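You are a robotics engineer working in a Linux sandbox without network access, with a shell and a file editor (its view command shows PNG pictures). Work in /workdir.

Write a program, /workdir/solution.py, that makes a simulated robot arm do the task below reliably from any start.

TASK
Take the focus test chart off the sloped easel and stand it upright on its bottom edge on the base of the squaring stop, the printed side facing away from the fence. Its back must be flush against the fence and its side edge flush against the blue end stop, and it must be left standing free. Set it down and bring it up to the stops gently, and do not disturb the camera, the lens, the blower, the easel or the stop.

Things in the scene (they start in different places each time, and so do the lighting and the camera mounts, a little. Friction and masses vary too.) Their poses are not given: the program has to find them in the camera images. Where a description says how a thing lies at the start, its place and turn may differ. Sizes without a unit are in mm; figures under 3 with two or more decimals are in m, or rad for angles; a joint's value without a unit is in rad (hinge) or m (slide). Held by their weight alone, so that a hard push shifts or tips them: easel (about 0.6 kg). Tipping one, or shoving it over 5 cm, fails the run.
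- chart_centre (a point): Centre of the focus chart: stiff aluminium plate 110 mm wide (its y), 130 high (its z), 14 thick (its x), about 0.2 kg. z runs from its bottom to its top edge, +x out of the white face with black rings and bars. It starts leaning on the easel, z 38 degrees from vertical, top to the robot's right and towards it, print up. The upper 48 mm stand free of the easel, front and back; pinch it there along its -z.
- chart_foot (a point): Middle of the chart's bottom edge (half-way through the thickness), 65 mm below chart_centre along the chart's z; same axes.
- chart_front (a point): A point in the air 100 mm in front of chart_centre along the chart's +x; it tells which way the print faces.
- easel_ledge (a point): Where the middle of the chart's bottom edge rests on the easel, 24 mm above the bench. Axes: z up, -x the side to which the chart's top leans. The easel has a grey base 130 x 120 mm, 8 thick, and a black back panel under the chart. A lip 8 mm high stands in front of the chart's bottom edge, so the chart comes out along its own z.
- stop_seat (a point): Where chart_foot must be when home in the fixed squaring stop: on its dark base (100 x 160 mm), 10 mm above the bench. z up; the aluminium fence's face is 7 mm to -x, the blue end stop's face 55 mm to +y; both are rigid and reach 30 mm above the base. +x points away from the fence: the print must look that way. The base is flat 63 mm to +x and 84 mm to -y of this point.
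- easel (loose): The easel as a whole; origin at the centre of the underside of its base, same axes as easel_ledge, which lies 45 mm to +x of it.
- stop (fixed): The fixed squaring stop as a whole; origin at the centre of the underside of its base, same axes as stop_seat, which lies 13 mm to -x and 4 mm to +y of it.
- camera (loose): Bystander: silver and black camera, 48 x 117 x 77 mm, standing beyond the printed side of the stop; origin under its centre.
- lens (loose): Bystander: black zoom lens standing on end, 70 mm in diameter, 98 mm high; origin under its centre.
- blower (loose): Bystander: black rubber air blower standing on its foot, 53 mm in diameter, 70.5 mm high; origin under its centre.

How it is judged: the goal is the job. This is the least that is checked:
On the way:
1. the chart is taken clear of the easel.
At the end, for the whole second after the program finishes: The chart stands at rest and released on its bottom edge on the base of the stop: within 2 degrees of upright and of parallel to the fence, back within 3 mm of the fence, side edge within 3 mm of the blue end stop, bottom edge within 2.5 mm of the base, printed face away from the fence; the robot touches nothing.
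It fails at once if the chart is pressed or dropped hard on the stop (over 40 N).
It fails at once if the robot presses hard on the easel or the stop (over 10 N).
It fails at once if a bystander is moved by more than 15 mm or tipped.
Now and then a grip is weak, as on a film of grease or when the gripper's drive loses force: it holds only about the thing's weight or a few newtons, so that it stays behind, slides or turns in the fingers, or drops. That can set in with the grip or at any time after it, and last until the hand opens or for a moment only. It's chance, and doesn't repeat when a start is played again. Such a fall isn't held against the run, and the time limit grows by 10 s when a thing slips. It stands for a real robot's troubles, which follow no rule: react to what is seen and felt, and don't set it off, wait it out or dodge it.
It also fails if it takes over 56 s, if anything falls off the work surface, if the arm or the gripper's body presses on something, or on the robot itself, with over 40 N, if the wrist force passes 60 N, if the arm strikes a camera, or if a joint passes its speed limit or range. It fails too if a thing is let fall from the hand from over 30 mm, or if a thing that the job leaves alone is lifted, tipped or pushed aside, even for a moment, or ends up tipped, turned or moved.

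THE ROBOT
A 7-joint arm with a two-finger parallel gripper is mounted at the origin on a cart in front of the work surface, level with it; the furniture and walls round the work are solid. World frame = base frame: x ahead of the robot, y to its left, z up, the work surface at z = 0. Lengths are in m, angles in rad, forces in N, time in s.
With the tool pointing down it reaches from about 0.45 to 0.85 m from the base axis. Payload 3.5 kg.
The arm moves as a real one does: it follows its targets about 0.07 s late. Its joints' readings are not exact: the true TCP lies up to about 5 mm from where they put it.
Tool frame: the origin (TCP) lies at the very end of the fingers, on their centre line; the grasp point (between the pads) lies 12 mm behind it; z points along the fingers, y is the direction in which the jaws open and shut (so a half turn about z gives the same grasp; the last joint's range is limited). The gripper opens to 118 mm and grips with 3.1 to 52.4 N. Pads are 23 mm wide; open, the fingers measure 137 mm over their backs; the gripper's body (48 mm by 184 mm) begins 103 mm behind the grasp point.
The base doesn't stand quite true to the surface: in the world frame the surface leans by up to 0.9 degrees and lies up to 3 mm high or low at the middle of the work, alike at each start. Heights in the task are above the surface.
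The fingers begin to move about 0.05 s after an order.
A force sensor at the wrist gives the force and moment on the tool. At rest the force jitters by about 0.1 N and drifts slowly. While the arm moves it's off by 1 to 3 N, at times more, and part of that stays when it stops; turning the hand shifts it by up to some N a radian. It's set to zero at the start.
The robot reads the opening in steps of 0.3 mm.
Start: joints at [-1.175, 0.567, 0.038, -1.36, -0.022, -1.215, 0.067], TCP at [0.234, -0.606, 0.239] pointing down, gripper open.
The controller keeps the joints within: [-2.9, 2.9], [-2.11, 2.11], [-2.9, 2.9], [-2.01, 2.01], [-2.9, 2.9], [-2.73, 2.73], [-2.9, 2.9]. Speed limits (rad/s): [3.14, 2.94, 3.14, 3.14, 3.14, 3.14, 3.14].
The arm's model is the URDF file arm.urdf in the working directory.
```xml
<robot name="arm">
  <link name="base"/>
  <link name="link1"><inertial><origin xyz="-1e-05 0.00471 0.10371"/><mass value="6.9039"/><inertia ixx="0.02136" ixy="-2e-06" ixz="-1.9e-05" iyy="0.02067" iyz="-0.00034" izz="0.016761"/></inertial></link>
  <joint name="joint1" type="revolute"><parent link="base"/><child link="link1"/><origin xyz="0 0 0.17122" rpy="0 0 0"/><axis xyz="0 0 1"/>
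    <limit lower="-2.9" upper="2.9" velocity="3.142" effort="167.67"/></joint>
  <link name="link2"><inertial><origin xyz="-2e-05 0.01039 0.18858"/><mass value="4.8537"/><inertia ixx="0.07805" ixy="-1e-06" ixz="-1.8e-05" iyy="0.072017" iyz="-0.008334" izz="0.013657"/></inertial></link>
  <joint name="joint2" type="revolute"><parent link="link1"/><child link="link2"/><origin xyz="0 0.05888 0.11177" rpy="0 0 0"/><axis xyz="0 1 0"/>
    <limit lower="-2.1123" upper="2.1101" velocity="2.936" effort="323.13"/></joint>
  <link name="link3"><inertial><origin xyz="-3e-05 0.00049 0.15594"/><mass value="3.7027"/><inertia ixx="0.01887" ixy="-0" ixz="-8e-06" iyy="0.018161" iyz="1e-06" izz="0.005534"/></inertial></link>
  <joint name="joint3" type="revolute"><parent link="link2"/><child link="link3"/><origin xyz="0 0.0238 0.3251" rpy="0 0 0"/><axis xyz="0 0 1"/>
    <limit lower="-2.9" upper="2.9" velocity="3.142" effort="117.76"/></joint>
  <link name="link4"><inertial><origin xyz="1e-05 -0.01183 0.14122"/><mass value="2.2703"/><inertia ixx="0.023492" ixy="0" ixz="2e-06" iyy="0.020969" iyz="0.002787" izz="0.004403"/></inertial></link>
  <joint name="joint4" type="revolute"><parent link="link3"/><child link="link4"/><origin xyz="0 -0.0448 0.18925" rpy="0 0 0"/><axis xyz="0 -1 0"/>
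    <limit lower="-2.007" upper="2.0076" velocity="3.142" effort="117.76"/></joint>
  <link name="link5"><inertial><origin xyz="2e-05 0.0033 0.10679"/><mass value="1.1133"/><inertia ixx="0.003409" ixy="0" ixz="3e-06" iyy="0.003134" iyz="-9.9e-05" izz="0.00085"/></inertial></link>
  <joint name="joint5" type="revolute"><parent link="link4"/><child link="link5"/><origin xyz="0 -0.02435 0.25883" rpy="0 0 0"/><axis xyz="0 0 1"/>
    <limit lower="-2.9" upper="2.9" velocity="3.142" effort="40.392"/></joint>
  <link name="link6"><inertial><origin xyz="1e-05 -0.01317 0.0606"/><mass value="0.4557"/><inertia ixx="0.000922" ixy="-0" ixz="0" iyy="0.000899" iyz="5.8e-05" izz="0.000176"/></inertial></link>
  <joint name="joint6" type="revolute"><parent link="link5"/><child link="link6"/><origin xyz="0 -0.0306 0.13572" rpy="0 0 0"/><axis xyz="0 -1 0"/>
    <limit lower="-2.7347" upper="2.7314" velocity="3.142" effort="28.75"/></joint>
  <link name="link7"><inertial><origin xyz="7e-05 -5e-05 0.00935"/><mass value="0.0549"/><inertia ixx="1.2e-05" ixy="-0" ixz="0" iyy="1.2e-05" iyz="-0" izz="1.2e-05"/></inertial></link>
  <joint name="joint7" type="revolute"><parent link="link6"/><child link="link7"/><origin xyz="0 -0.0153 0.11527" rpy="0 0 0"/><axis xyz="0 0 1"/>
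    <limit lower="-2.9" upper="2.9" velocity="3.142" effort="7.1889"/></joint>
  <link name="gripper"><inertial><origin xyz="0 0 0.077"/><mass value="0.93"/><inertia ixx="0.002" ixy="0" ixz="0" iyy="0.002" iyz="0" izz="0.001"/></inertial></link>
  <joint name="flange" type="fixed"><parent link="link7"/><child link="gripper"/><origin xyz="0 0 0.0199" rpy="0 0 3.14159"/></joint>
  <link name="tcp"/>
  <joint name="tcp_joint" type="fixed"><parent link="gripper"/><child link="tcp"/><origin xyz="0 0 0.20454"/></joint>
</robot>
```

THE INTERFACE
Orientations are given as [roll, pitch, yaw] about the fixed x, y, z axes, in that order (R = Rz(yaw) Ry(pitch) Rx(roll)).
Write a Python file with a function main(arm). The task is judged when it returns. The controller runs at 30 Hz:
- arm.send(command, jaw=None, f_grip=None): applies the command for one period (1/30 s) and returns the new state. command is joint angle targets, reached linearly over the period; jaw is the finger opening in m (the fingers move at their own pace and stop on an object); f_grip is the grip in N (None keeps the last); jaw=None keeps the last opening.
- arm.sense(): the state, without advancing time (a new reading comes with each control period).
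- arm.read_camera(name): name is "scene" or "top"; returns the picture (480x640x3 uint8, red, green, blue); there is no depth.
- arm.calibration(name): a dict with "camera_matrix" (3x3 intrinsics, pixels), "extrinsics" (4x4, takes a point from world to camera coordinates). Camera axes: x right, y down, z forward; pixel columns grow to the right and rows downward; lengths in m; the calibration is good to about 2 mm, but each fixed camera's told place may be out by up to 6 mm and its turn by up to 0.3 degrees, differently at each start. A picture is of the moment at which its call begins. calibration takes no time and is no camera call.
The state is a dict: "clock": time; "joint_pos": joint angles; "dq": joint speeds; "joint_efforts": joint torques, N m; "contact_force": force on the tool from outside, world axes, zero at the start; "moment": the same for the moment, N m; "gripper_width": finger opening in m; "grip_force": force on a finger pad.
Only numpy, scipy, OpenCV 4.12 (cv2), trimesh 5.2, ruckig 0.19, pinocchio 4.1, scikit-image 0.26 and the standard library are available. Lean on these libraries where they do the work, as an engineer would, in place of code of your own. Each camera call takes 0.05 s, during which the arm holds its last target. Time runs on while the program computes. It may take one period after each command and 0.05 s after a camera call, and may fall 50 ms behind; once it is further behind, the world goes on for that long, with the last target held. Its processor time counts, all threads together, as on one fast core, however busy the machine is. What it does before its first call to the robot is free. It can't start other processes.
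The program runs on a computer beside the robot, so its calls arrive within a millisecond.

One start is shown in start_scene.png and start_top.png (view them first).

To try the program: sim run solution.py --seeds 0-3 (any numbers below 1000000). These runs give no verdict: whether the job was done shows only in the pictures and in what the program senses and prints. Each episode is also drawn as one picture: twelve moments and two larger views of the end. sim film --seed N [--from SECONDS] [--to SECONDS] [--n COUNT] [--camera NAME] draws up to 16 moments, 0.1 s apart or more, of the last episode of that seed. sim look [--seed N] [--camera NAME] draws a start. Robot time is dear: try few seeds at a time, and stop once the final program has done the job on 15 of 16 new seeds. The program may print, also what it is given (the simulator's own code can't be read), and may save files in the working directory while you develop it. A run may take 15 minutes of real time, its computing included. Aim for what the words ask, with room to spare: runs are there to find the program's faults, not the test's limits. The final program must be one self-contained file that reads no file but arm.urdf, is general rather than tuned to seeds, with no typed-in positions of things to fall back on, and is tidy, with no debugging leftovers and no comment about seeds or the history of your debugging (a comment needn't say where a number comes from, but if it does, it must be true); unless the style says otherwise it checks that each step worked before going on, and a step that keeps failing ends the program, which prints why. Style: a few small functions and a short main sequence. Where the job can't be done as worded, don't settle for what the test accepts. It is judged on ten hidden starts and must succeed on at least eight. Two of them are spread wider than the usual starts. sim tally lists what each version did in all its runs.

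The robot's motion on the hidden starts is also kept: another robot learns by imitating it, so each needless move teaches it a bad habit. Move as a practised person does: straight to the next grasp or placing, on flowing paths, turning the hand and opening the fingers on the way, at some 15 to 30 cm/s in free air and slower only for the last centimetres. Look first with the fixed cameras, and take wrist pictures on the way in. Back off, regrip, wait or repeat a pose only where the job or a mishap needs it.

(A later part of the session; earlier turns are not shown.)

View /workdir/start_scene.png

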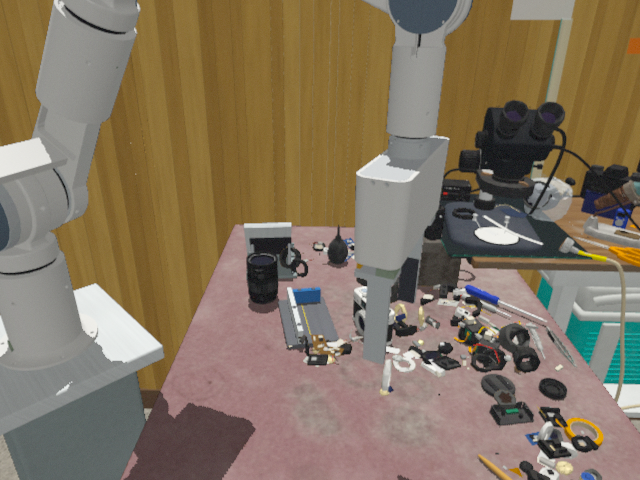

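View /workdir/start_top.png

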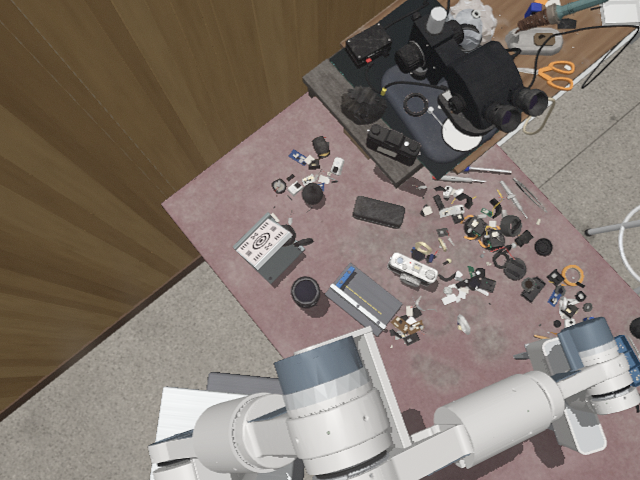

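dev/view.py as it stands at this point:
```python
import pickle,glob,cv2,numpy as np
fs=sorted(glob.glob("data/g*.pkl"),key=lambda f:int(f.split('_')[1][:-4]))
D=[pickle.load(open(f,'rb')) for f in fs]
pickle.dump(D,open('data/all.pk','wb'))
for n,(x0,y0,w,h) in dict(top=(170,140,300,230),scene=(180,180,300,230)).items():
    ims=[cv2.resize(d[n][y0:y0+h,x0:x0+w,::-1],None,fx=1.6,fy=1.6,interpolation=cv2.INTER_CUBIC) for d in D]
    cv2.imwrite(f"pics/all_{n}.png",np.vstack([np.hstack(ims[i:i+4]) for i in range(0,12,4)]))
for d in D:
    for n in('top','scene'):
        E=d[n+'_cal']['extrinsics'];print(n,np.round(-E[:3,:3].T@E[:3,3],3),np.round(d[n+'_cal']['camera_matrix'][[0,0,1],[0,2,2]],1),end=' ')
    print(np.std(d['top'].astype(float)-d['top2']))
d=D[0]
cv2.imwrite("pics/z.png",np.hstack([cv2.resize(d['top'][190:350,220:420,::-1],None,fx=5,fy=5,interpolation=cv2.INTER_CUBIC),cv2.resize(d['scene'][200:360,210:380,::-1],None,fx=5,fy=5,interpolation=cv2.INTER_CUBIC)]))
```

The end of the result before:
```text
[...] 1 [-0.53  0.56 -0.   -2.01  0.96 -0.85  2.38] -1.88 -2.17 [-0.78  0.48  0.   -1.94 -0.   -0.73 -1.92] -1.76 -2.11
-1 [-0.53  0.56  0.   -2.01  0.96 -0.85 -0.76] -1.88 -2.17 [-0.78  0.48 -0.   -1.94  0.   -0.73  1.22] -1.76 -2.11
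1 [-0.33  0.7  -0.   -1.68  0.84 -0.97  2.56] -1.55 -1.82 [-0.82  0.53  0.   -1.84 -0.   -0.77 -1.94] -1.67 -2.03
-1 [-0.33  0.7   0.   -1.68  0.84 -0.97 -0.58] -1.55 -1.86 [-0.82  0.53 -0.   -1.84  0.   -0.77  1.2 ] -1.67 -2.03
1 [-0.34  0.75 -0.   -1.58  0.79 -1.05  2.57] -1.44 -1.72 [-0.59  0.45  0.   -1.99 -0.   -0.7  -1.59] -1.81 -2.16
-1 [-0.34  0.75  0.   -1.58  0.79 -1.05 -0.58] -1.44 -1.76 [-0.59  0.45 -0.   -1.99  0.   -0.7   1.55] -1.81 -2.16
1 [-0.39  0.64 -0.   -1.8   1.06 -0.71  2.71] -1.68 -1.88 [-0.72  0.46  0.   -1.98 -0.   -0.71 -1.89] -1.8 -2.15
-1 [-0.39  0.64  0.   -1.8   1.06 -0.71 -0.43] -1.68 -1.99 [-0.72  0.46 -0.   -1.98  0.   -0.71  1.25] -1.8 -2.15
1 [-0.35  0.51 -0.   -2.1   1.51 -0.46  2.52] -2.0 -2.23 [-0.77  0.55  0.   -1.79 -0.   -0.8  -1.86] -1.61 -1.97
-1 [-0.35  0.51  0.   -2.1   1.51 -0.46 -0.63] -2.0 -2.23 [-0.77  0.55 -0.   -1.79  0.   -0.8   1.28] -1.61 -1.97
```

```bash
cd /workdir; cat > dev/vis.py <<'E'
import itertools

import cv2
import numpy as np
from scipy.optimize import least_squares
from scipy.spatial.transform import Rotation

cv2.setNumThreads(1)

X, Y, Z = np.eye(3)
HALF = np.array([0.007, 0.055, 0.065])          # half sizes of the chart
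LEAN = np.radians(38)
LEDGE_HEIGHT, SEAT_HEIGHT = 0.024, 0.010
# Boxes (low corner, high corner); the stop's are in the axes of stop_seat.
CHART = np.array([[-HALF, HALF]])
BASE, FENCE, END_STOP = STOP = np.array([[[-37, -84, -10], [63, 76, 0]],
                                         [[-19, -84, 0], [-7, 76, 30]],
                                         [[-7, 55, 0], [53, 67, 30]]]) / 1000


def pose(p=(0, 0, 0), turn=(0, 0, 0)):
    """Homogeneous transform from a position and a rotation vector."""
    T = np.eye(4)
    T[:3, :3], T[:3, 3] = Rotation.from_rotvec(turn).as_matrix(), p
    return T


def apply(T, points):
    return points @ np.swapaxes(T[..., :3, :3], -1, -2) + T[..., None, :3, 3]


class View:
    """One picture with its calibration."""

    def __init__(self, arm, name):
        self.rgb = arm.read_camera(name).astype(np.float32)
        calibration = arm.calibration(name)
        self.P = calibration["camera_matrix"] @ calibration["extrinsics"][:3]
        self.eye = np.linalg.inv(calibration["extrinsics"])[:3, 3]
        red, green, blue = cv2.split(self.rgb)
        self.white = cv2.min(cv2.min(red, green), blue)
        self.tint = cv2.max(cv2.max(red, green), blue) - self.white
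        self.blue = np.clip((blue - red - 15) / 40, 0, 1) * (green > red + 8)

    def project(self, points):
        h = points @ self.P[:, :3].T + self.P[:, 3]
        return h[..., :2] / h[..., 2:]

    def at_height(self, pixel, z):
        ray = np.linalg.solve(self.P[:, :3], [*pixel, 1])
        return self.eye + ray * (z - self.eye[2]) / ray[2]


def sample(image, pixels):
    """Bilinear lookup at an (n, m, 2) array of pixels."""
    return cv2.remap(image, pixels.astype(np.float32), None, cv2.INTER_LINEAR, borderMode=cv2.BORDER_REPLICATE)


def peaks(image, count, spacing=15):
    rows, cols = np.nonzero((image == cv2.dilate(image, np.ones((spacing, spacing)))) & (image > 0.02 * image.max()))
    return np.c_[cols, rows][np.argsort(-image[rows, cols])[:count]]


def on_bench(p):
    return p[0] > 0.15 and 0.3 < np.hypot(*p[:2]) < 0.95


def spread(points, yaws, reach, step):
    """Upright poses: each point, shifted over a square grid, with each yaw."""
    grid = np.arange(-reach, reach + 1e-9, step)
    shifts = np.array(list(itertools.product(grid, grid, [0])))
    places = (np.reshape(points, (-1, 1, 3)) + shifts).reshape(-1, 3)
    T = np.tile([pose(turn=yaw * Z) for yaw in yaws], (len(places), 1, 1, 1))
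    T[..., :3, 3] = places[:, None]
    return T.reshape(-1, 4, 4)


def patch(xs, ys, zs):
    return np.array(list(itertools.product(xs, ys, zs))) / 1000


def print_pattern(blur):
    """Points on the printed face and their darkness, blurred by so many mm."""
    y, z = np.abs(np.mgrid[-52:52.1:0.5, -60:60.1:0.5])
    r, outer = np.hypot(y, z), abs(z - 46) < 10
    ink = (r < 4) | (abs(r - 13) < 2.2) | (abs(r - 23.5) < 2.2)
    ink |= outer & (abs(y - 33) < 11) & (abs(y % 6 - 3) > 1.5)
    ink |= outer & (abs(y - 0.85 * abs(z - 46)) < 2)
    ink = cv2.GaussianBlur(ink + 0.5 * ((abs(y - 40) < 6.5) & (z < 12)), (0, 0), 2 * blur)
    step = int(3 * blur)
    y, z = np.mgrid[-52:52.1:0.5, -60:60.1:0.5][:, ::step, ::step].reshape(2, -1) / 1000
    ink = ink[::step, ::step].ravel()
    return np.c_[np.full_like(y, HALF[0]), y, z], (ink - ink.mean()) / ink.std()


COARSE_PRINT, FINE_PRINT = print_pattern(3.5), print_pattern(1.5)


def print_match(view, poses, pattern, blur):
    """Correlation of the picture with the print, for each chart pose."""
    points, ink = pattern
    image = cv2.GaussianBlur(view.white, (0, 0), blur)
    seen = sample(image, view.project(apply(poses, points)))
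    return -(seen @ ink) / len(ink) / (seen.std(axis=1) + 3)


def visible_edges(boxes, eye):
    """Points and directions along those box edges that the eye (in the boxes' axes) sees clearly."""
    points, directions = [], []
    for box, a in itertools.product(boxes, range(3)):
        b, c = (a + 1) % 3, (a + 2) % 3
        sight = (eye - box.mean(0)) / np.linalg.norm(eye - box.mean(0))
        for i, j in itertools.product((0, 1), repeat=2):
            if max(sight[b] * (2 * i - 1), sight[c] * (2 * j - 1)) > 0.25:
                for along in np.arange(box[0, a] + 0.004, box[1, a] - 0.003, 0.005):
                    points.append(np.roll([along, box[i, b], box[j, c]], a))
                    directions.append(np.eye(3)[a])
    points, directions = np.array(points), np.array(directions)
    t = (boxes[:, :, None] - points) / (eye - points)
    hidden = (np.maximum(t.min(1).max(-1), 0) + 5e-4 < t.max(1).min(-1)).any(0)
    return points[~hidden], directions[~hidden]


def match_edges(view, T, points, directions, shift, reach):
    """For each edge point, the nearest strong colour step across the edge: (pixel, normal, weight)."""
    pixels = view.project(apply(T, points))
    along = view.project(apply(T, points + 1e-3 * directions)) - pixels
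    along /= np.linalg.norm(along, axis=1, keepdims=True)
    normal = along[:, ::-1] * [1, -1]
    offsets = np.arange(-reach - 0.75, reach + 0.76, 0.25)
    line = (pixels + shift)[:, None] + offsets[:, None] * normal[:, None]
    colours = sum(sample(view.rgb, line + k * along[:, None]) for k in (-1, 0, 1)) / 3
    step = np.linalg.norm(colours[:, 4:] - colours[:, :-4], axis=2)
    offsets, rows = offsets[2:-2], np.arange(len(step))
    is_peak = (step[:, 1:-1] >= step[:, 2:]) & (step[:, 1:-1] >= step[:, :-2])
    merit = is_peak * np.minimum(step[:, 1:-1], 60) * np.exp(-0.5 * (offsets[1:-1] / reach) ** 2)
    best = merit.argmax(1) + 1
    near = step ** 2 * (abs(offsets - offsets[best, None]) < 0.8) + 1e-9
    found = pixels + shift + (near @ offsets / near.sum(1))[:, None] * normal
    return found, normal, np.clip((merit[rows, best - 1] - 8) / 25, 0, 1)


def fit(views, boxes, guess, sigma, printed=False):
    """Refine a pose on the model's edges (and print) in all views.

    sigma is the guess's uncertainty (place, turn) in world axes. Each picture may also shift
    by its calibration error. Returns the pose and the share of edge points found in each view.
    """
    def moved(x):
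        T = pose(turn=x[3:6] * sigma[3:]) @ guess
        T[:3, 3] = guess[:3, 3] + x[:3] * sigma[:3]
        return T, 1.8 * x[6:].reshape(-1, 2)

    def edge_errors(x):
        T, shifts = moved(x)
        return [((view.project(apply(T, points)) + shift - found) * normal).sum(1)
                for view, (points, _), shift, (found, normal, _) in zip(views, edges, shifts, matches)]

    def residuals(x):
        errors = [np.arctan(e / 0.6) * weight for e, (_, _, weight) in zip(edge_errors(x), matches)]
        if printed:
            T, shifts = moved(x)
            seen = sample(views[0].white, (views[0].project(apply(T, FINE_PRINT[0])) + shifts[0])[None])[0]
            errors.append(np.arctan((seen - seen.mean()) / seen.std() + FINE_PRINT[1]))
        return np.concatenate([x, *errors])

    x = np.zeros(6 + 2 * len(views))
    edges = [visible_edges(boxes, apply(np.linalg.inv(guess), view.eye)[0]) for view in views]
    for reach in (5, 3, 2, 1.5):
        T, shifts = moved(x)
        matches = [match_edges(view, T, *e, shift, reach) for view, e, shift in zip(views, edges, shifts)]
        x = x + least_squares(lambda dx: residuals(x + dx - 1), np.ones_like(x), diff_step=0.05, max_nfev=4).x - 1
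    return moved(x)[0], [np.mean((abs(e) < 0.8) * (m[2] > 0.2)) for e, m in zip(edge_errors(x), matches)]


def find_chart_on_easel(views):
    top = views[0]
    paper = cv2.morphologyEx(top.white, cv2.MORPH_CLOSE, np.ones((5, 5)))
    ink = cv2.GaussianBlur((paper - top.white) * (paper / 255) ** 2 * (top.tint < 45), (0, 0), 6)
    leaning = pose(turn=-LEAN * Y) @ pose(HALF[2] * Z)
    face = apply(leaning, HALF[0] * X)[0]
    spots = [top.at_height(pixel, LEDGE_HEIGHT + face[2]) for pixel in peaks(ink, 16)]
    turn = pose(turn=-LEAN * Y) @ pose(-HALF[0] * X)
    poses = spread([p for p in spots if on_bench(p)], np.radians(np.arange(-40, 131, 10)), 0.010, 0.005) @ turn
    best = poses[print_match(top, poses, COARSE_PRINT, 1.2).argmax()] @ np.linalg.inv(turn)
    yaw = np.arctan2(best[1, 0], best[0, 0])
    poses = spread(best[:3, 3], yaw + np.radians(np.arange(-9, 10, 1.5)), 0.004, 0.001) @ turn
    match = print_match(top, poses, FINE_PRINT, 0.3)
    chart, support = fit(views, CHART, poses[match.argmax()], np.array([.006, .006, .002, .006, .006, .03]), printed=True)
    return chart, support, match.max(), poses[match.argmax()]


def stop_match(view, poses):
    """How well the blue end stop, bright fence and grey base show at each pose of the seat."""
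    def look(image, points):
        return sample(image, view.project(apply(poses, points)))

    ys = np.linspace(-75, 70, 10)
    blue = look(view.blue, patch([-2, 10, 22, 34, 48], [61], [30])).mean(1)
    beside = look(view.blue, patch([-15, 63], [61], [30])).mean(1)
    fence = look(view.white - view.tint, patch([-13], ys, [30]))
    base = np.clip(1.5 - look(view.tint, patch([30, 56], ys[:8], [0])) / 16, 0, 1).mean(1)
    floor = look(view.white, patch([25], ys, [0]))
    return blue - 0.5 * beside + np.clip((fence - floor) / 60, 0, 1).mean(1) * 1.5 + base


def find_stop(views):
    spots = [view.at_height(pixel, z) for view, z in zip(views, (0.04, 0.028))
             for pixel in peaks(cv2.GaussianBlur(view.blue, (0, 0), 3), 8)]
    to_seat = pose(-np.array([*END_STOP.mean(0)[:2], 0]))
    spots = [[*p[:2], SEAT_HEIGHT] for p in spots if on_bench(p)]
    poses = spread(spots, np.radians(np.arange(0, 360, 6)), 0.010, 0.005) @ to_seat
    best = poses[sum(stop_match(view, poses) for view in views).argmax()]
    yaw = np.arctan2(best[1, 0], best[0, 0])
    poses = spread(best[:3, 3], yaw + np.radians(np.arange(-6, 7)), 0.008, 0.002)
    match = sum(stop_match(view, poses) for view in views)
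    seat, support = fit(views, STOP, poses[match.argmax()], np.array([.006, .006, .002, .006, .006, .03]))
    return seat, support, match.max(), poses[match.argmax()]
E
cat > dev/tv.py <<'E'
import sys,pickle,time;sys.path.insert(0,'dev')
from vis import *
D=pickle.load(open('data/all.pk','rb'))
class A:
    def __init__(s,d):s.d=d
    def read_camera(s,n):return s.d[n]
    def calibration(s,n):return s.d[n+'_cal']
def draw(v,T,boxes,c,w=50,k=4):
    c0=v.project(T[:3,3]).round().astype(int)-w
    im=cv2.resize(cv2.getRectSubPix(v.rgb.astype(np.uint8),(2*w,2*w),tuple(map(float,c0+w-.5))),None,fx=k,fy=k,interpolation=cv2.INTER_CUBIC)[...,::-1].copy()
    for p in v.project(apply(T,visible_edges(boxes,apply(np.linalg.inv(T),v.eye)[0])[0])): cv2.circle(im,tuple(((p-c0+.5)*k).astype(int).tolist()),1,c,-1)
    return im
def f(T):return f"{(T[:3,3]*1000).round(1)} {Rotation.from_matrix(T[:3,:3]).as_euler('xyz',degrees=True).round(1)}"
if __name__=='__main__':
  rows=[]
  for d in D:
    t=time.process_time();V=[View(A(d),n) for n in('top','scene')];c=find_chart_on_easel(V);t1=time.process_time();s=find_stop(V);t2=time.process_time()
    print('C',f(c[0]),np.round(c[1],2),round(c[2],2),f(c[3]),round(t1-t,2));print('S',f(s[0]),np.round(s[1],2),round(s[2],2),f(s[3]),round(t2-t1,2))
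    rows.append(np.hstack([draw(v,T,b,(0,0,255),40,3) for T,b in((c[0],CHART),(s[0],STOP)) for v in V]))
  cv2.imwrite('pics/z.png',np.hstack([np.vstack(rows[:6]),np.vstack(rows[6:])]))
E
OMP_NUM_THREADS=1 python3 dev/tv.py
```

View /workdir/pics/z.png

```text
C [553.7  63.6  75. ] [ -0.2 -38.   66.6] [0.94 0.36] 0.78 [550.7  61.8  75.2] [  0. -38.  67.] 2.75
S [ 378.2 -333.1   10.5] [  0.4   0.  -15.2] [0.59 0.77] 6.49 [ 366.7 -341.    10. ] [  0.   0. -16.] 0.16
C [492.3 -92.   74.7] [  0.1 -38.   12.9] [0.82 0.42] 0.78 [490.7 -94.5  75.2] [  0. -38.  13.] 0.94
S [ 463.4 -316.     9.8] [  0.5   0.3 -29.2] [0.77 0.69] 6.06 [ 450.7 -330.3   10. ] [  0.   0. -30.] 0.19
C [500.8  23.6  74.6] [ -0.2 -37.9  50.4] [0.9  0.75] 0.79 [498.6  21.5  75.2] [ -0. -38.  50.] 0.74
S [ 425.4 -352.1   10.7] [  0.5   0.1 -16.5] [0.82 0.69] 6.63 [ 415.5 -360.3   10. ] [  0.   0. -17.] 0.16
C [600.9  30.   74.5] [ -0.1 -38.1  48.7] [0.83 0.74] 0.76 [597.3  27.6  75.2] [  0.  -38.   48.5] 0.91
S [ 386.3 -259.7   11.9] [  0.4   0.3 -16.2] [0.89 0.72] 5.96 [ 372.5 -277.    10. ] [  0.   0. -16.] 0.28
C [557.8  -1.7  74.5] [ -0.1 -37.9  60.2] [0.95 0.65] 0.79 [554.8  -3.2  75.2] [  0. -38.  60.] 2.52
S [ 405.9 -278.1   12.1] [  0.7  -0.2 -11.4] [0.86 0.8 ] 6.91 [ 390.1 -291.3   10. ] [  0.   0. -13.] 0.15
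C [626.6  11.7  74.7] [  0.1 -37.9  21.2] [0.82 0.64] 0.74 [624.6   8.4  75.2] [  0.  -38.   21.5] 0.85
S [ 349.9 -352.5    8.6] [  0.6  -0.1 -23.4] [0.73 0.8 ] 5.8 [ 337.  -365.6   10. ] [  0.   0. -24.] 0.19
C [631.5  38.5  75.1] [ -0.1 -38.1  42.9] [0.87 0.82] 0.77 [630.   36.9  75.2] [  0. -38.  43.] 2.6
S [ 399.5 -224.2   10.4] [  0.6   0.3 -24.8] [0.72 0.88] 6.76 [ 388.8 -235.5   10. ] [  0.   0. -25.] 0.28
C [491.3 -32.6  74.2] [ -0.3 -38.   59.9] [0.83 0.73] 0.8 [487.8 -35.   75.2] [  0. -38.  60.] 1.08
S [ 338.7 -363.    11. ] [  0.7   0.1 -24.9] [0.75 0.85] 6.28 [ 329.5 -369.6   10. ] [  0.   0. -25.] 0.15
C [614.7  21.9  74.3] [ -0.3 -38.1  67.3] [0.97 0.63] 0.76 [610.9  19.7  75.2] [  0. -38.  67.] 3.86
S [ 354.1 -403.2   10.9] [  0.4  -0.2 -25.9] [0.8  0.72] 6.28 [ 338.2 -416.2   10. ] [  0.   0. -27.] 0.23
C [644.4  -0.7  74.2] [ -0.4 -37.9  76.1] [0.84 0.44] 0.77 [640.5  -3.1  75.2] [  0.  -38.   75.5] 0.84
S [ 389.1 -274.    10.5] [  1.1  -0.1 -32.1] [0.82 0.83] 6.29 [ 375.1 -294.6   10. ] [  0.   0. -32.] 0.21
C [653.  -46.7  74.6] [ -0.1 -38.1  44.5] [0.91 0.77] 0.76 [650.4 -48.5  75.2] [  0.  -38.   44.5] 4.42
S [ 355.8 -330.3    9.5] [  0.5  -0.1 -23.1] [0.67 0.58] 5.72 [ 342.8 -339.2   10. ] [  0.   0. -25.] 0.16
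C [595.5 -25.   74.7] [  0.  -37.9  26.5] [0.81 0.58] 0.73 [593.1 -28.7  75.2] [  0. -38.  27.] 2.54
S [ 384.1 -401.7    8.9] [  0.5   0.1 -27.6] [0.7  0.56] 6.52 [ 369.5 -410.3   10. ] [  0.   0. -28.] 0.27
```

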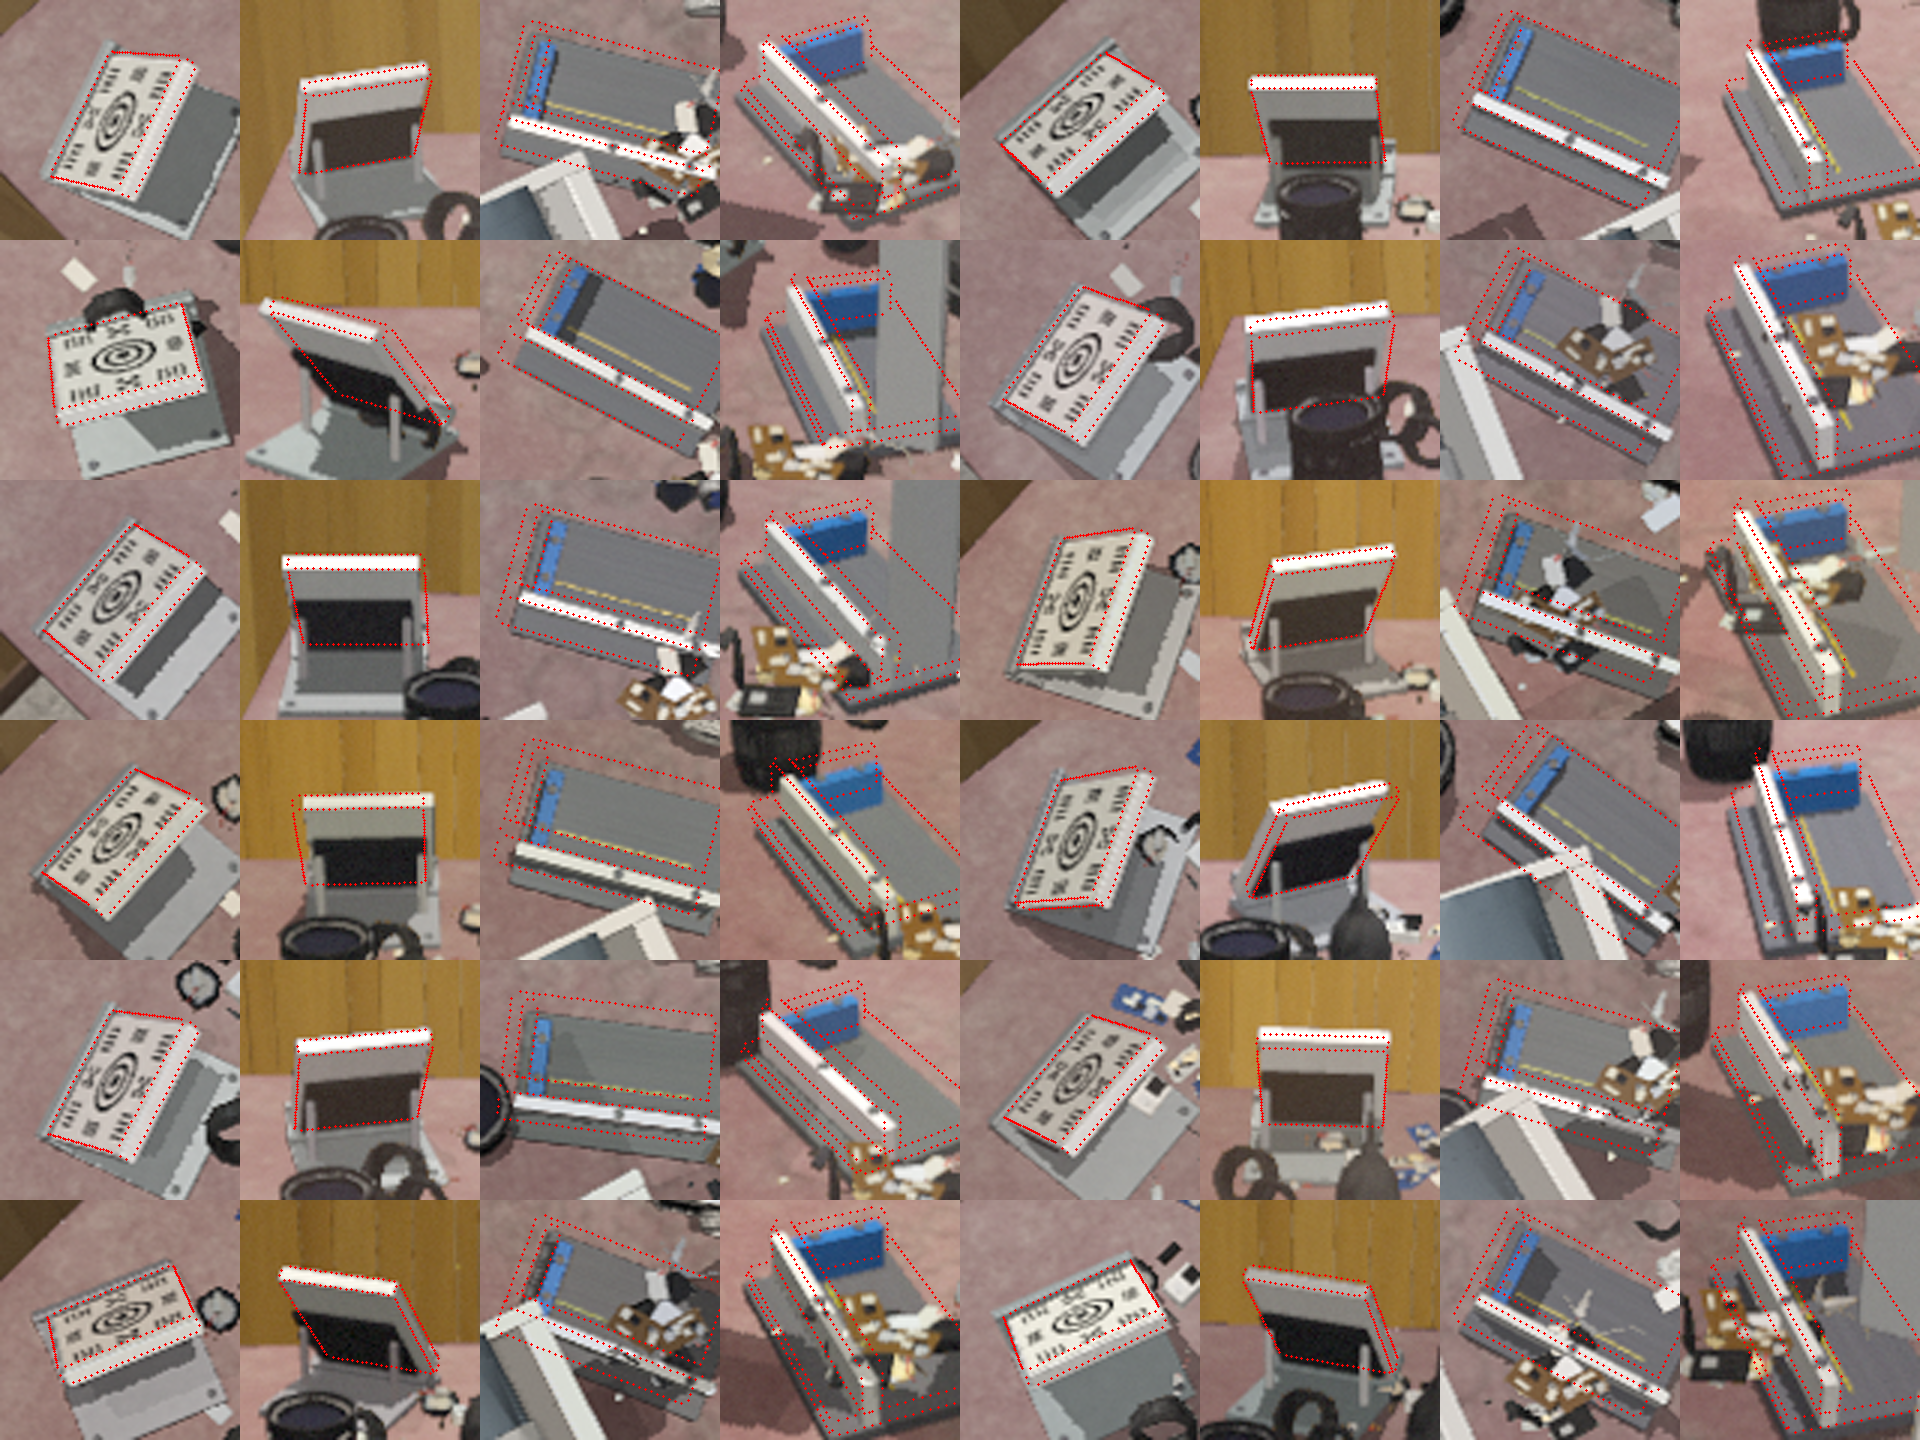

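```bash
cd /workdir; python3 - <<'E'
s=open('dev/vis.py').read()
a=s.index('    def edge_errors(x):');b=s.index('def find_chart_on_easel')
s=s[:a]+'''    def predict(x):
        T, shifts = moved(x)
        return np.vstack([view.project(apply(T, p)) + shift for view, (p, _), shift in zip(views, edges, shifts)])

    x = np.zeros(6 + 2 * len(views))
    edges = [visible_edges(boxes, apply(np.linalg.inv(guess), view.eye)[0]) for view in views]
    slope = np.stack([(predict(1e-3 * dx) - predict(x)) / 1e-3 for dx in np.eye(len(x))], axis=-1)
    for reach in (5, 4, 3, 2, 1.5, 1.5):
        T, shifts = moved(x)
        matches = [match_edges(view, T, *e, shift, reach) for view, e, shift in zip(views, edges, shifts)]
        found, normal, weight = map(np.concatenate, zip(*matches))
        gap = ((found - predict(x)) * normal).sum(1)
        J, dx = np.einsum("na,nak->nk", normal, slope), np.zeros_like(x)
        for scale in np.geomspace(reach / 2, 0.4, 6):
            w = 2 * weight / (1 + ((gap - J @ dx) / scale) ** 2) ** 1.5
            dx = np.linalg.solve(J.T * w @ J + np.eye(len(x)), J.T * w @ gap - x)
        x = x + dx
    good = (abs(gap - J @ dx) < 0.8) * (weight > 0.2)
    return moved(x)[0], [part.mean() for part in np.split(good, np.cumsum([len(e[0]) for e in edges])[:-1])]


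'''+s[b:]
s=s.replace(", printed=False","").replace(", printed=True","").replace(" (and print)","").replace("from scipy.optimize import least_squares\n","")
s=s.replace('''    def at_height''','''    def look(self, image, poses, points):
        """Values of an image at a model's points, for each of many poses of the model."""
        h = ((self.P @ poses).reshape(-1, 4).astype(np.float32) @ np.c_[points, np.ones(len(points))].T.astype(np.float32))
        return cv2.remap(image, h[0::3] / h[2::3], h[1::3] / h[2::3], cv2.INTER_LINEAR)

    def at_height''')
s=s.replace("seen = sample(image, view.project(apply(poses, points)))","seen = view.look(image, poses, points)")
s=s.replace("return sample(image, view.project(apply(poses, points)))","return view.look(image, poses, points)")
s=s.replace("step = int(3 * blur)","step = int(4 * blur)").replace("ink = ink[::step, ::step].ravel()","ink = ink[::step, ::step].ravel().astype(np.float32)")
s=s.replace("peaks(ink, 16)","peaks(ink, 8)").replace("np.arange(-9, 10, 1.5)), 0.004, 0.001)","np.arange(-8, 9, 2)), 0.003, 0.0015)")
open('dev/vis.py','w').write(s)
E
OMP_NUM_THREADS=1 python3 dev/tv.py
```

View /workdir/pics/z.png

```text
C [548.6  63.1  76.1] [  0.  -37.8  66.5] [0.94 0.63] 0.75 [550.1  61.8  75.2] [  0. -38.  66.] 0.13
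S [ 368.  -339.6    9.5] [  0.5   0.3 -14.3] [0.82 0.79] 6.49 [ 366.7 -341.    10. ] [  0.   0. -16.] 0.16
C [488.8 -91.7  74.7] [  0.4 -37.5  12.4] [0.84 0.74] 0.76 [490.2 -94.1  75.2] [ -0. -38.  14.] 0.13
S [ 451.1 -328.3    9.8] [  0.3   0.1 -29.4] [0.8 0.7] 6.06 [ 450.7 -330.3   10. ] [  0.   0. -30.] 0.12
C [498.3  23.2  74.5] [ -0.2 -37.7  50.3] [0.9  0.75] 0.76 [499.1  21.   75.2] [ -0. -38.  50.] 0.08
S [ 417.  -358.7    9.9] [ -0.1  -0.  -16.6] [0.76 0.71] 6.63 [ 415.5 -360.3   10. ] [  0.   0. -17.] 0.15
C [601.2  25.4  74.6] [ -0.  -37.8  48.6] [0.83 0.73] 0.75 [597.2  27.1  75.2] [  0. -38.  48.] 0.11
S [ 373.9 -277.3    8.9] [  0.3   0.4 -15.9] [0.89 0.76] 5.96 [ 372.5 -277.    10. ] [  0.   0. -16.] 0.17
C [554.8  -2.8  74.9] [  0.2 -37.6  59.9] [0.96 0.67] 0.77 [554.3  -3.2  75.2] [  0. -38.  60.] 0.1
S [ 391.4 -289.2   10.4] [  0.1   0.2 -11.1] [0.83 0.79] 6.91 [ 390.1 -291.3   10. ] [  0.   0. -13.] 0.1
C [625.3   9.7  74.8] [  0.1 -37.6  21. ] [0.73 0.64] 0.7 [623.6   9.8  75.2] [  0. -38.  22.] 0.11
S [ 341.2 -359.3    8.9] [ -0.1   0.1 -23.5] [0.72 0.81] 5.8 [ 337.  -365.6   10. ] [  0.   0. -24.] 0.15
C [629.   36.5  74.8] [  0.1 -38.   42.8] [0.91 0.82] 0.73 [629.6  37.3  75.2] [ -0. -38.  44.] 0.09
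S [ 392.9 -232.3    8.8] [  0.4   0.4 -24.8] [0.9  0.94] 6.76 [ 388.8 -235.5   10. ] [  0.   0. -25.] 0.13
C [489. -33.  75.] [ -0.  -37.8  59.6] [0.84 0.79] 0.8 [487.8 -35.5  75.2] [  0. -38.  60.] 0.09
S [ 332.3 -369.9    9.3] [  0.2   0.1 -24.8] [0.78 0.8 ] 6.28 [ 329.5 -369.6   10. ] [  0.   0. -25.] 0.12
C [612.4  20.5  75.2] [ -0.3 -37.9  67.6] [0.97 0.6 ] 0.73 [610.5  20.2  75.2] [  0. -38.  68.] 0.1
S [ 343.3 -411.9    9.6] [  0.    0.3 -25.3] [0.81 0.8 ] 6.28 [ 338.2 -416.2   10. ] [  0.   0. -27.] 0.14
C [ 6.382e+02 -2.000e-01  7.550e+01] [ -0.1 -37.7  76.2] [0.85 0.56] 0.74 [640.6  -2.6  75.2] [  0. -38.  76.] 0.11
S [ 374.9 -293.9    9.5] [  0.2   0.1 -32.2] [0.68 0.89] 6.29 [ 375.1 -294.6   10. ] [  0.   0. -32.] 0.15
C [650.7 -48.   76.2] [  0.1 -38.   44.6] [0.94 0.77] 0.73 [649.9 -47.9  75.2] [ -0. -38.  44.] 0.11
S [ 345.  -340.6    9.8] [  0.1   0.1 -22.6] [0.67 0.63] 5.72 [ 342.8 -339.2   10. ] [  0.   0. -25.] 0.13
C [594.1 -28.3  75. ] [  0.2 -37.3  26.1] [0.82 0.58] 0.72 [593.1 -28.1  75.2] [ -0. -38.  26.] 0.11
S [ 373.8 -410.4    9.5] [ -0.2   0.  -27.4] [0.7  0.52] 6.52 [ 369.5 -410.3   10. ] [  0.   0. -28.] 0.16
```

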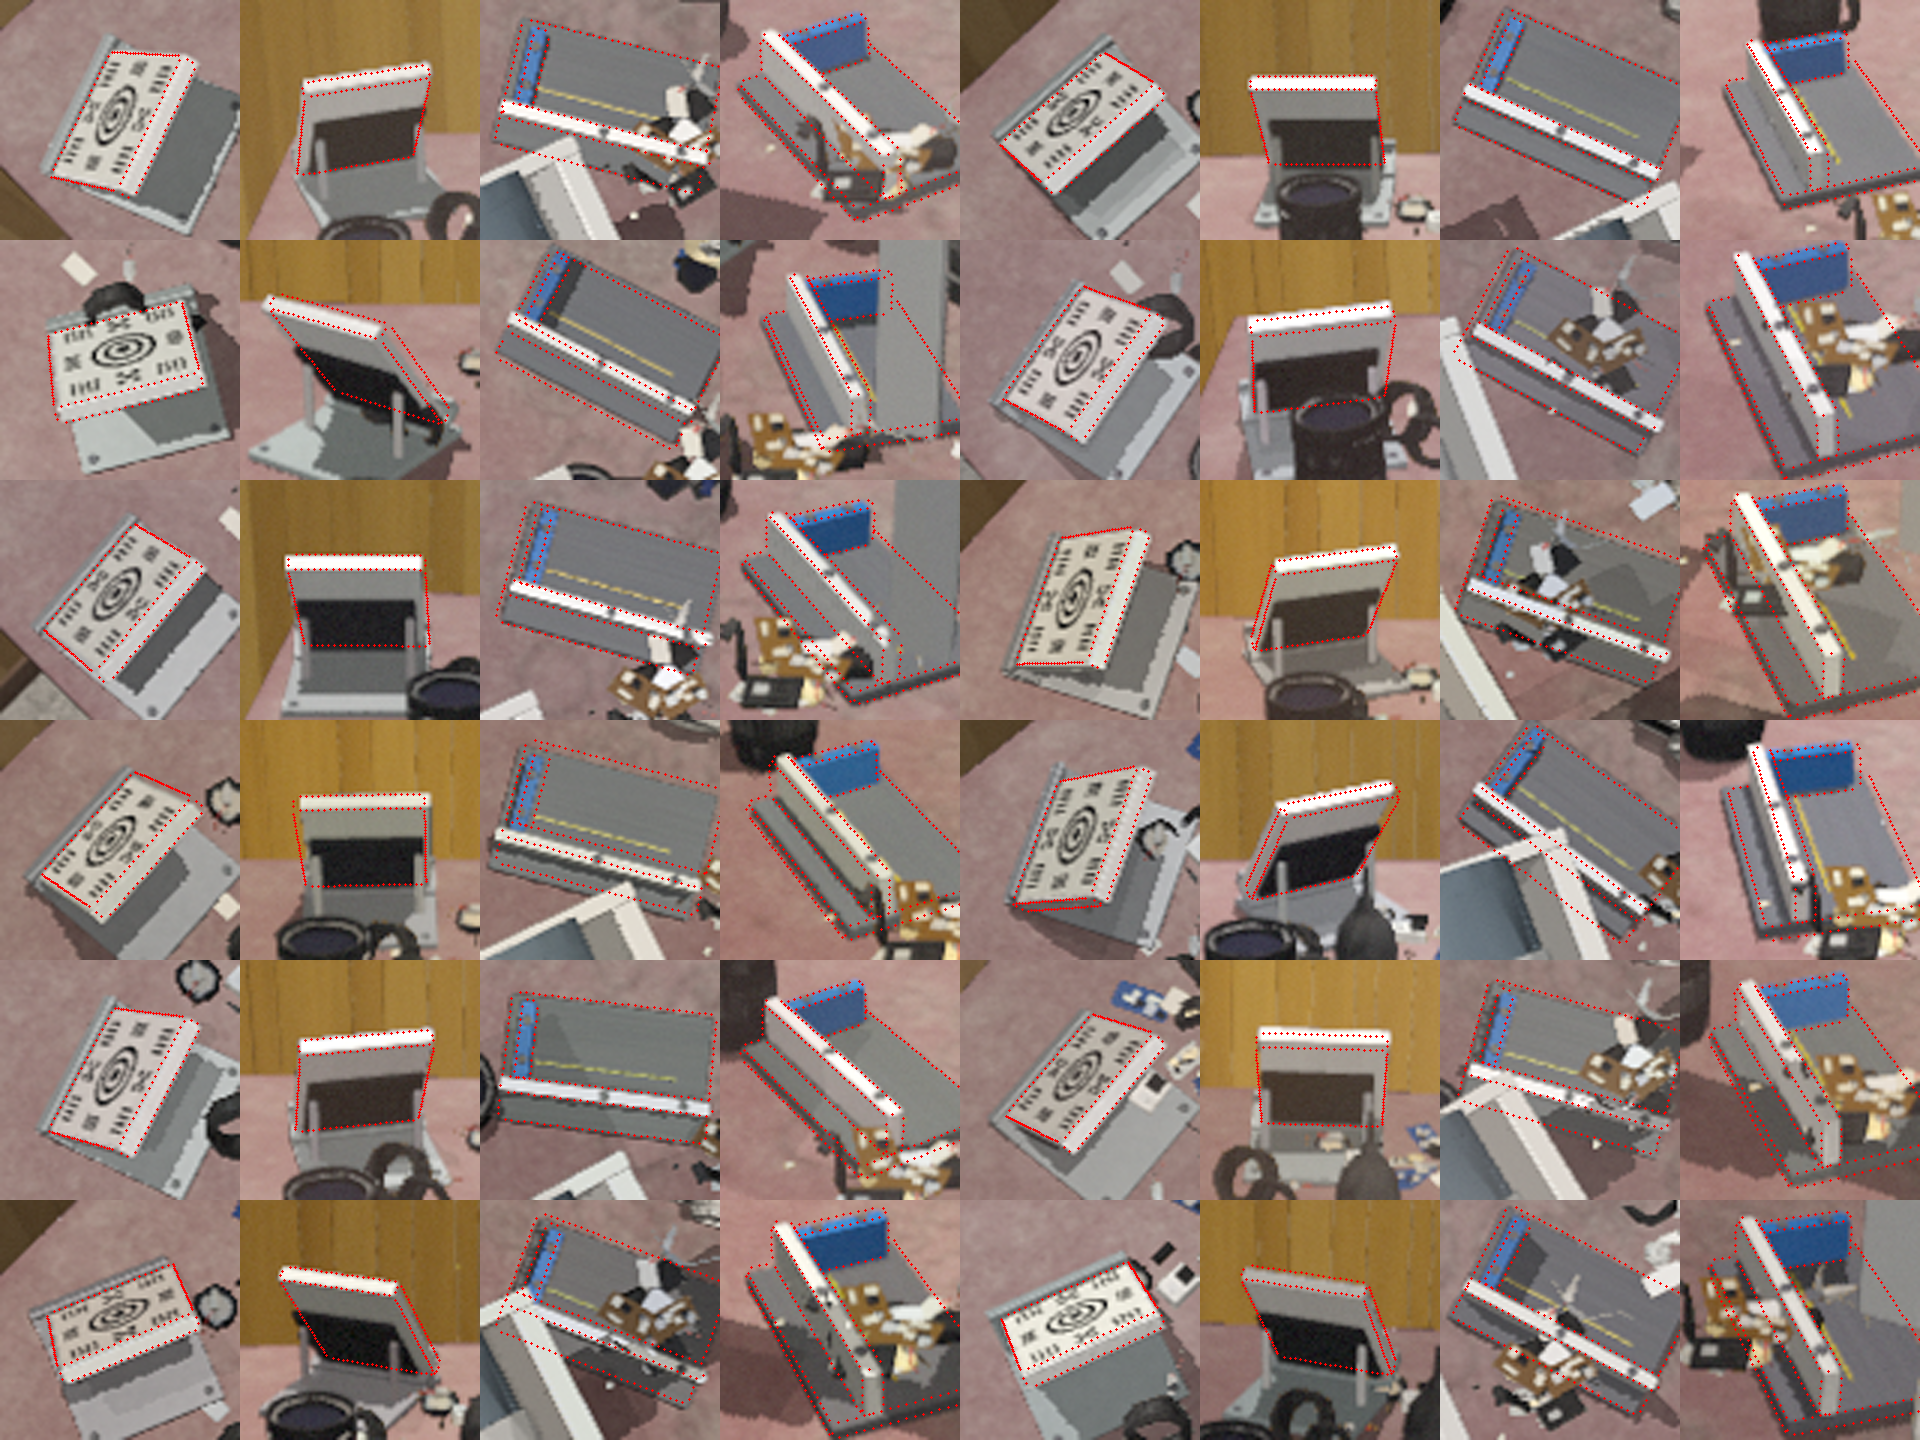

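```bash
cd /workdir; cat > dev/mot.py <<'E'

import pinocchio as pin
from scipy.interpolate import BSpline
from scipy.ndimage import gaussian_filter1d
DT = 1 / 30
MODEL = pin.buildModelFromUrdf("arm.urdf")
DATA, TCP = MODEL.createData(), MODEL.getFrameId("tcp")
JOINT_RANGE = np.array([2.9, 2.11, 2.9, 2.01, 2.9, 2.73, 2.9])


class Failure(Exception):
    pass


def fk(q):
    pin.framesForwardKinematics(MODEL, DATA, q)
    return DATA.oMf[TCP].homogeneous


def ik(T, q, swivel=None, margin=0.005):
    """Joints for a hand pose, starting from q, with joint 3 held; None if out of reach."""
    q, free = q.copy(), [0, 1, 3, 4, 5, 6]
    if swivel is not None:
        q[2] = swivel
    for _ in range(60):
        error = pin.log6(np.linalg.inv(fk(q)) @ T).vector
        if np.abs(error).max() < 1e-6:
            return q if np.all(np.abs(q) < JOINT_RANGE - margin) else None
        J = pin.computeFrameJacobian(MODEL, DATA, q, TCP)[:, free]
        dq = np.linalg.solve(J.T @ J + 1e-5 * np.eye(6), J.T @ error)
        q[free] += dq * min(1, 0.3 / np.abs(dq).max())
    return None


def shifted(T, offset):
    return pose(offset) @ T


def blend(A, B, share):
    turn = Rotation.from_matrix(B[:3, :3] @ A[:3, :3].T).as_rotvec()
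    T = pose(turn=share * turn) @ A
    T[:3, 3] = A[:3, 3] + share * (B[:3, 3] - A[:3, 3])
    return T


def timed_path(keys, speed, slow_start=0.0, slow_end=0.0):
    """Joint targets, one a period, along a B-spline with the given joint keys as control points."""
    degree = min(3, len(keys) - 1)
    knots = np.r_[np.zeros(degree), np.linspace(0, 1, len(keys) - degree + 1), np.ones(degree)]
    spline, u = BSpline(knots, np.array(keys), degree), np.linspace(0, 1, 200)
    q = spline(u)
    ds = np.linalg.norm(np.diff([fk(k)[:3, 3] for k in q], axis=0), axis=1)
    ds = np.maximum(ds, np.abs(np.diff(q, axis=0)).max(1) * 0.22) + 1e-9
    s = np.r_[0, np.cumsum(ds)]
    middle, left = s[:-1] + ds / 2, s[-1] - s[:-1] - ds / 2
    v = np.minimum.reduce([np.full_like(ds, speed), np.sqrt(1.2 * middle), np.sqrt(1.2 * left),
                           np.sqrt(0.06 ** 2 + 1.2 * np.maximum(middle - slow_start, 0)),
                           np.sqrt(0.06 ** 2 + 1.2 * np.maximum(left - slow_end, 0))])
    t = np.r_[0, np.cumsum(ds / v)]
    along = gaussian_filter1d(np.interp(np.arange(-2 * DT, t[-1] + 3 * DT, DT), t, s), 1.5, mode="nearest")
    along[-1] = s[-1]
    return spline(np.interp(along, s, u))
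E
cat > dev/exp1.py <<'E'
import pickle,time
LOG=[]
def grip_frame(lean, depth):
    flip = np.array([[0, -1, 0, 0], [-1, 0, 0, 0], [0, 0, -1, 0], [0, 0, 0, 1.]])
    return pose((HALF[2] - depth) * Z, lean * X) @ flip @ pose(0.012 * Z)
def carry_keys(chart, over):
    out=chart[:3,2]
    a=shifted(chart,0.04*out+0.02*Z)
    up=shifted(blend(chart,over,0.15),np.zeros(3));up[:3,3]=chart[:3,3]+0.05*out;up[2,3]=0.2
    top=over.copy();top[2,3]=0.21
    mid=blend(up,top,0.5);mid[2,3]=0.21
    return [chart,shifted(chart,0.015*out),a,up,mid,top,shifted(over,0.06*Z),shifted(over,0.02*Z),over]
def main(arm):
    V=[View(arm,n) for n in('top','scene')]
    chart=find_chart_on_easel(V)[0];seat=find_stop(V)[0]
    st=arm.sense();q=st['joint_pos'];print(st['clock'],chart[:3,3],seat[:3,3])
    over=seat@pose([0.016,-0.016,0.065+0.015])
    for sw,lean in [(0,0),(-.4,0)]+[(-.8,l) for l in np.radians(np.arange(0,50,5))]:
        G=grip_frame(lean,0.026)
        g=chart@G
        P=[g@pose(-d*Z) for d in (0.11,0.06,0.03,0)]+[k@G for k in carry_keys(chart,over)]
        Q=[np.array([-0.5,0.6,0,-1.8,0.8,-0.8,-0.5])]
        for T in P:
            Q.append(ik(T,Q[-1],sw,0.05))
            if Q[-1] is None:break
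        else: break
    print(sw,np.degrees(lean),np.round(Q,2));Q=Q[1:]
    cur=[q];pics={}
    def step(q,tag,**k):
        s=arm.send(q,**k);cur[0]=q;LOG.append(dict(s,cmd=q,tag=tag,tcp=fk(s['joint_pos']),**k));return s
    def snap(t):
        for n in('top','scene'):pics[t+n]=arm.read_camera(n);pics[n+'_cal']=arm.calibration(n)
    def hold(n,tag,**k):
        for _ in range(n):s=step(cur[0],tag,**k)
        return s
    def creep(d,dist,v,thr,tag):
        s=hold(8,tag+'h');f0=s['contact_force'];T=fk(cur[0]);x=0
        while x<dist:
            x+=v*DT;s=step(ik(shifted(T,x*d),cur[0]),tag)
            if -(s['contact_force']-f0)@d>thr:break
        print(tag,x,hold(8,tag+'h')['contact_force']-f0)
    def move(d,tag):
        for k in timed_path([cur[0],ik(shifted(fk(cur[0]),d),cur[0])],0.1):step(k,tag)
    try:
        for k in timed_path([q]+Q[:4],0.3,slow_end=0.02):step(k,'app',jaw=0.05)
        hold(10,'h');snap('pre')
        for w in np.arange(0.05,0.005,-0.001):step(cur[0],'close',jaw=w,f_grip=5)
        hold(10,'h');hold(10,'h',jaw=0,f_grip=40);snap('grip')
        for k in timed_path(Q[4:],0.28,slow_start=.01,slow_end=0.02):step(k,'carry')
        snap('over')
        creep(-Z,0.03,0.015,4,'down');move(0.002*Z,'m')
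        creep(-seat[:3,0],0.03,0.015,4,'fence');move(0.001*seat[:3,0],'m')
        creep(seat[:3,1],0.03,0.015,3,'side');move(-0.0005*seat[:3,1],'m')
        creep(-Z,0.01,0.008,3,'down2')
        for w in np.arange(0.012,0.04,0.002):step(cur[0],'open',jaw=w)
        hold(3,'h')
        for k in timed_path([cur[0],ik(fk(cur[0])@pose(-0.09*Z),cur[0])],0.2):step(k,'out')
        snap('end')
    finally:
        pickle.dump(dict(log=LOG,pics=pics,chart=chart,seat=seat,G=G),open(f'/workdir/data/e1_{int(chart[0,3]*1000)}.pk','wb'))
E
cat dev/vis.py dev/mot.py dev/exp1.py > dev/e1.py; sim run dev/e1.py --seeds 0-1; ls data pics; python3 -c "import matplotlib"
```

```text
seed 0: ran (17.96 s, 0.19 s of it while the program computed)
  peaks (forces smoothed over 0.04 s; joint_speed as a share of its limit): {'wrist_N': 29.67, 'joint_speed': 0.4}
  printed:
    0.2917 [0.54890729 0.06333772 0.07595941] [ 0.36802378 -0.33943428  0.00956346]
    0 0.0 [[-0.5   0.6   0.   -1.8   0.8  -0.8  -0.5 ]
     [-0.4   0.43  0.   -1.9   0.82 -0.99 -0.53]
     [-0.35  0.5   0.   -1.93  0.9  -0.9  -0.58]
     [-0.31  0.54  0.   -1.94  0.95 -0.85 -0.62]
     [-0.28  0.59  0.   -1.94  1.   -0.81 -0.66]
     [-0.28  0.59  0.   -1.94  1.   -0.81 -0.66]
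     [-0.29  0.57  0.   -1.94  0.97 -0.83 -0.64]
     [-0.32  0.49  0.   -1.92  0.9  -0.89 -0.56]
     [-0.26  0.32  0.   -1.9   0.73 -0.9  -0.09]
     [-0.49  0.24  0.   -1.89  0.35 -0.95  0.55]
     [-0.7   0.35  0.   -1.71  0.01 -1.08  1.12]
     [-0.7   0.42  0.   -1.79  0.01 -0.94  1.12]
     [-0.7   0.47  0.   -1.84  0.01 -0.84  1.12]
     [-0.7   0.5   0.   -1.86  0.01 -0.8   1.12]]
    down 0.021000000000000015 [-1.47645331  3.25494549 27.04632879]
    fence 0.0045000000000000005 [ 4.43695436 -6.32009935 -6.28917458]
    side 0.007000000000000003 [-2.92496879 -2.1705031   0.58960385]
    down2 0.001866666666666667 [-1.56409662  3.21614027 10.30962331]
seed 1: ran (17.52 s, 0.19 s of it while the program computed)
  peaks (forces smoothed over 0.04 s; joint_speed as a share of its limit): {'wrist_N': 32.15, 'joint_speed': 0.4}
  printed:
    0.2917 [0.6011227  0.02536013 0.07466869] [ 0.37396328 -0.2772999   0.00896039]
    -0.4 0.0 [[-0.5   0.6   0.   -1.8   0.8  -0.8  -0.5 ]
     [-0.13  0.49 -0.4  -1.89  1.1  -0.96 -0.49]
     [-0.08  0.58 -0.4  -1.89  1.21 -0.91 -0.57]
     [-0.05  0.63 -0.4  -1.89  1.27 -0.89 -0.61]
     [-0.03  0.68 -0.4  -1.88  1.34 -0.87 -0.65]
     [-0.03  0.68 -0.4  -1.88  1.34 -0.87 -0.65]
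     [-0.04  0.66 -0.4  -1.89  1.31 -0.88 -0.63]
     [-0.05  0.57 -0.4  -1.88  1.2  -0.91 -0.53]
     [ 0.04  0.41 -0.4  -1.82  0.92 -0.86 -0.  ]
     [-0.09  0.31 -0.4  -1.83  0.47 -0.91  0.65]
     [-0.3   0.39 -0.4  -1.73  0.17 -1.07  1.1 ]
     [-0.3   0.46 -0.4  -1.8   0.22 -0.93  1.05]
     [-0.31  0.52 -0.4  -1.84  0.27 -0.84  1.01]
     [-0.31  0.55 -0.4  -1.86  0.29 -0.79  0.98]]
    down 0.021000000000000015 [-1.68358654  2.120568   32.96721578]
    fence 0.004 [  6.43590628  -0.63691842 -11.85317565]
    side 0.004 [-2.99351551 -4.57961755  1.81182463]
    down2 0.002133333333333334 [-0.09670906  4.91262755 11.52392445]
seed 0 drawn, picture: /workdir/pics/film_15_0.png
seed 1 drawn, picture: /workdir/pics/film_15_1.png
2 run
data:
all.pk
e1_548.pk
e1_601.pk
g0_1799219252987947863.pkl
g10_1799219281072012343.pkl
g11_1799219281486483783.pkl
g1_1799219262750467109.pkl
g2_1799219262892446173.pkl
g3_1799219263162871092.pkl
g4_1799219266762582629.pkl
g5_1799219272167262039.pkl
g6_1799219273400815237.pkl
g7_1799219273919347087.pkl
g8_1799219278401165523.pkl
g9_1799219279700538619.pkl
pp.pk
tex.npy

pics:
all_scene.png
all_top.png
film_15_0.png
film_15_1.png
z.png
z2.png
Traceback (most recent call last):
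  File "<string>", line 1, in <module>
    import matplotlib
ModuleNotFoundError: No module named 'matplotlib'
```

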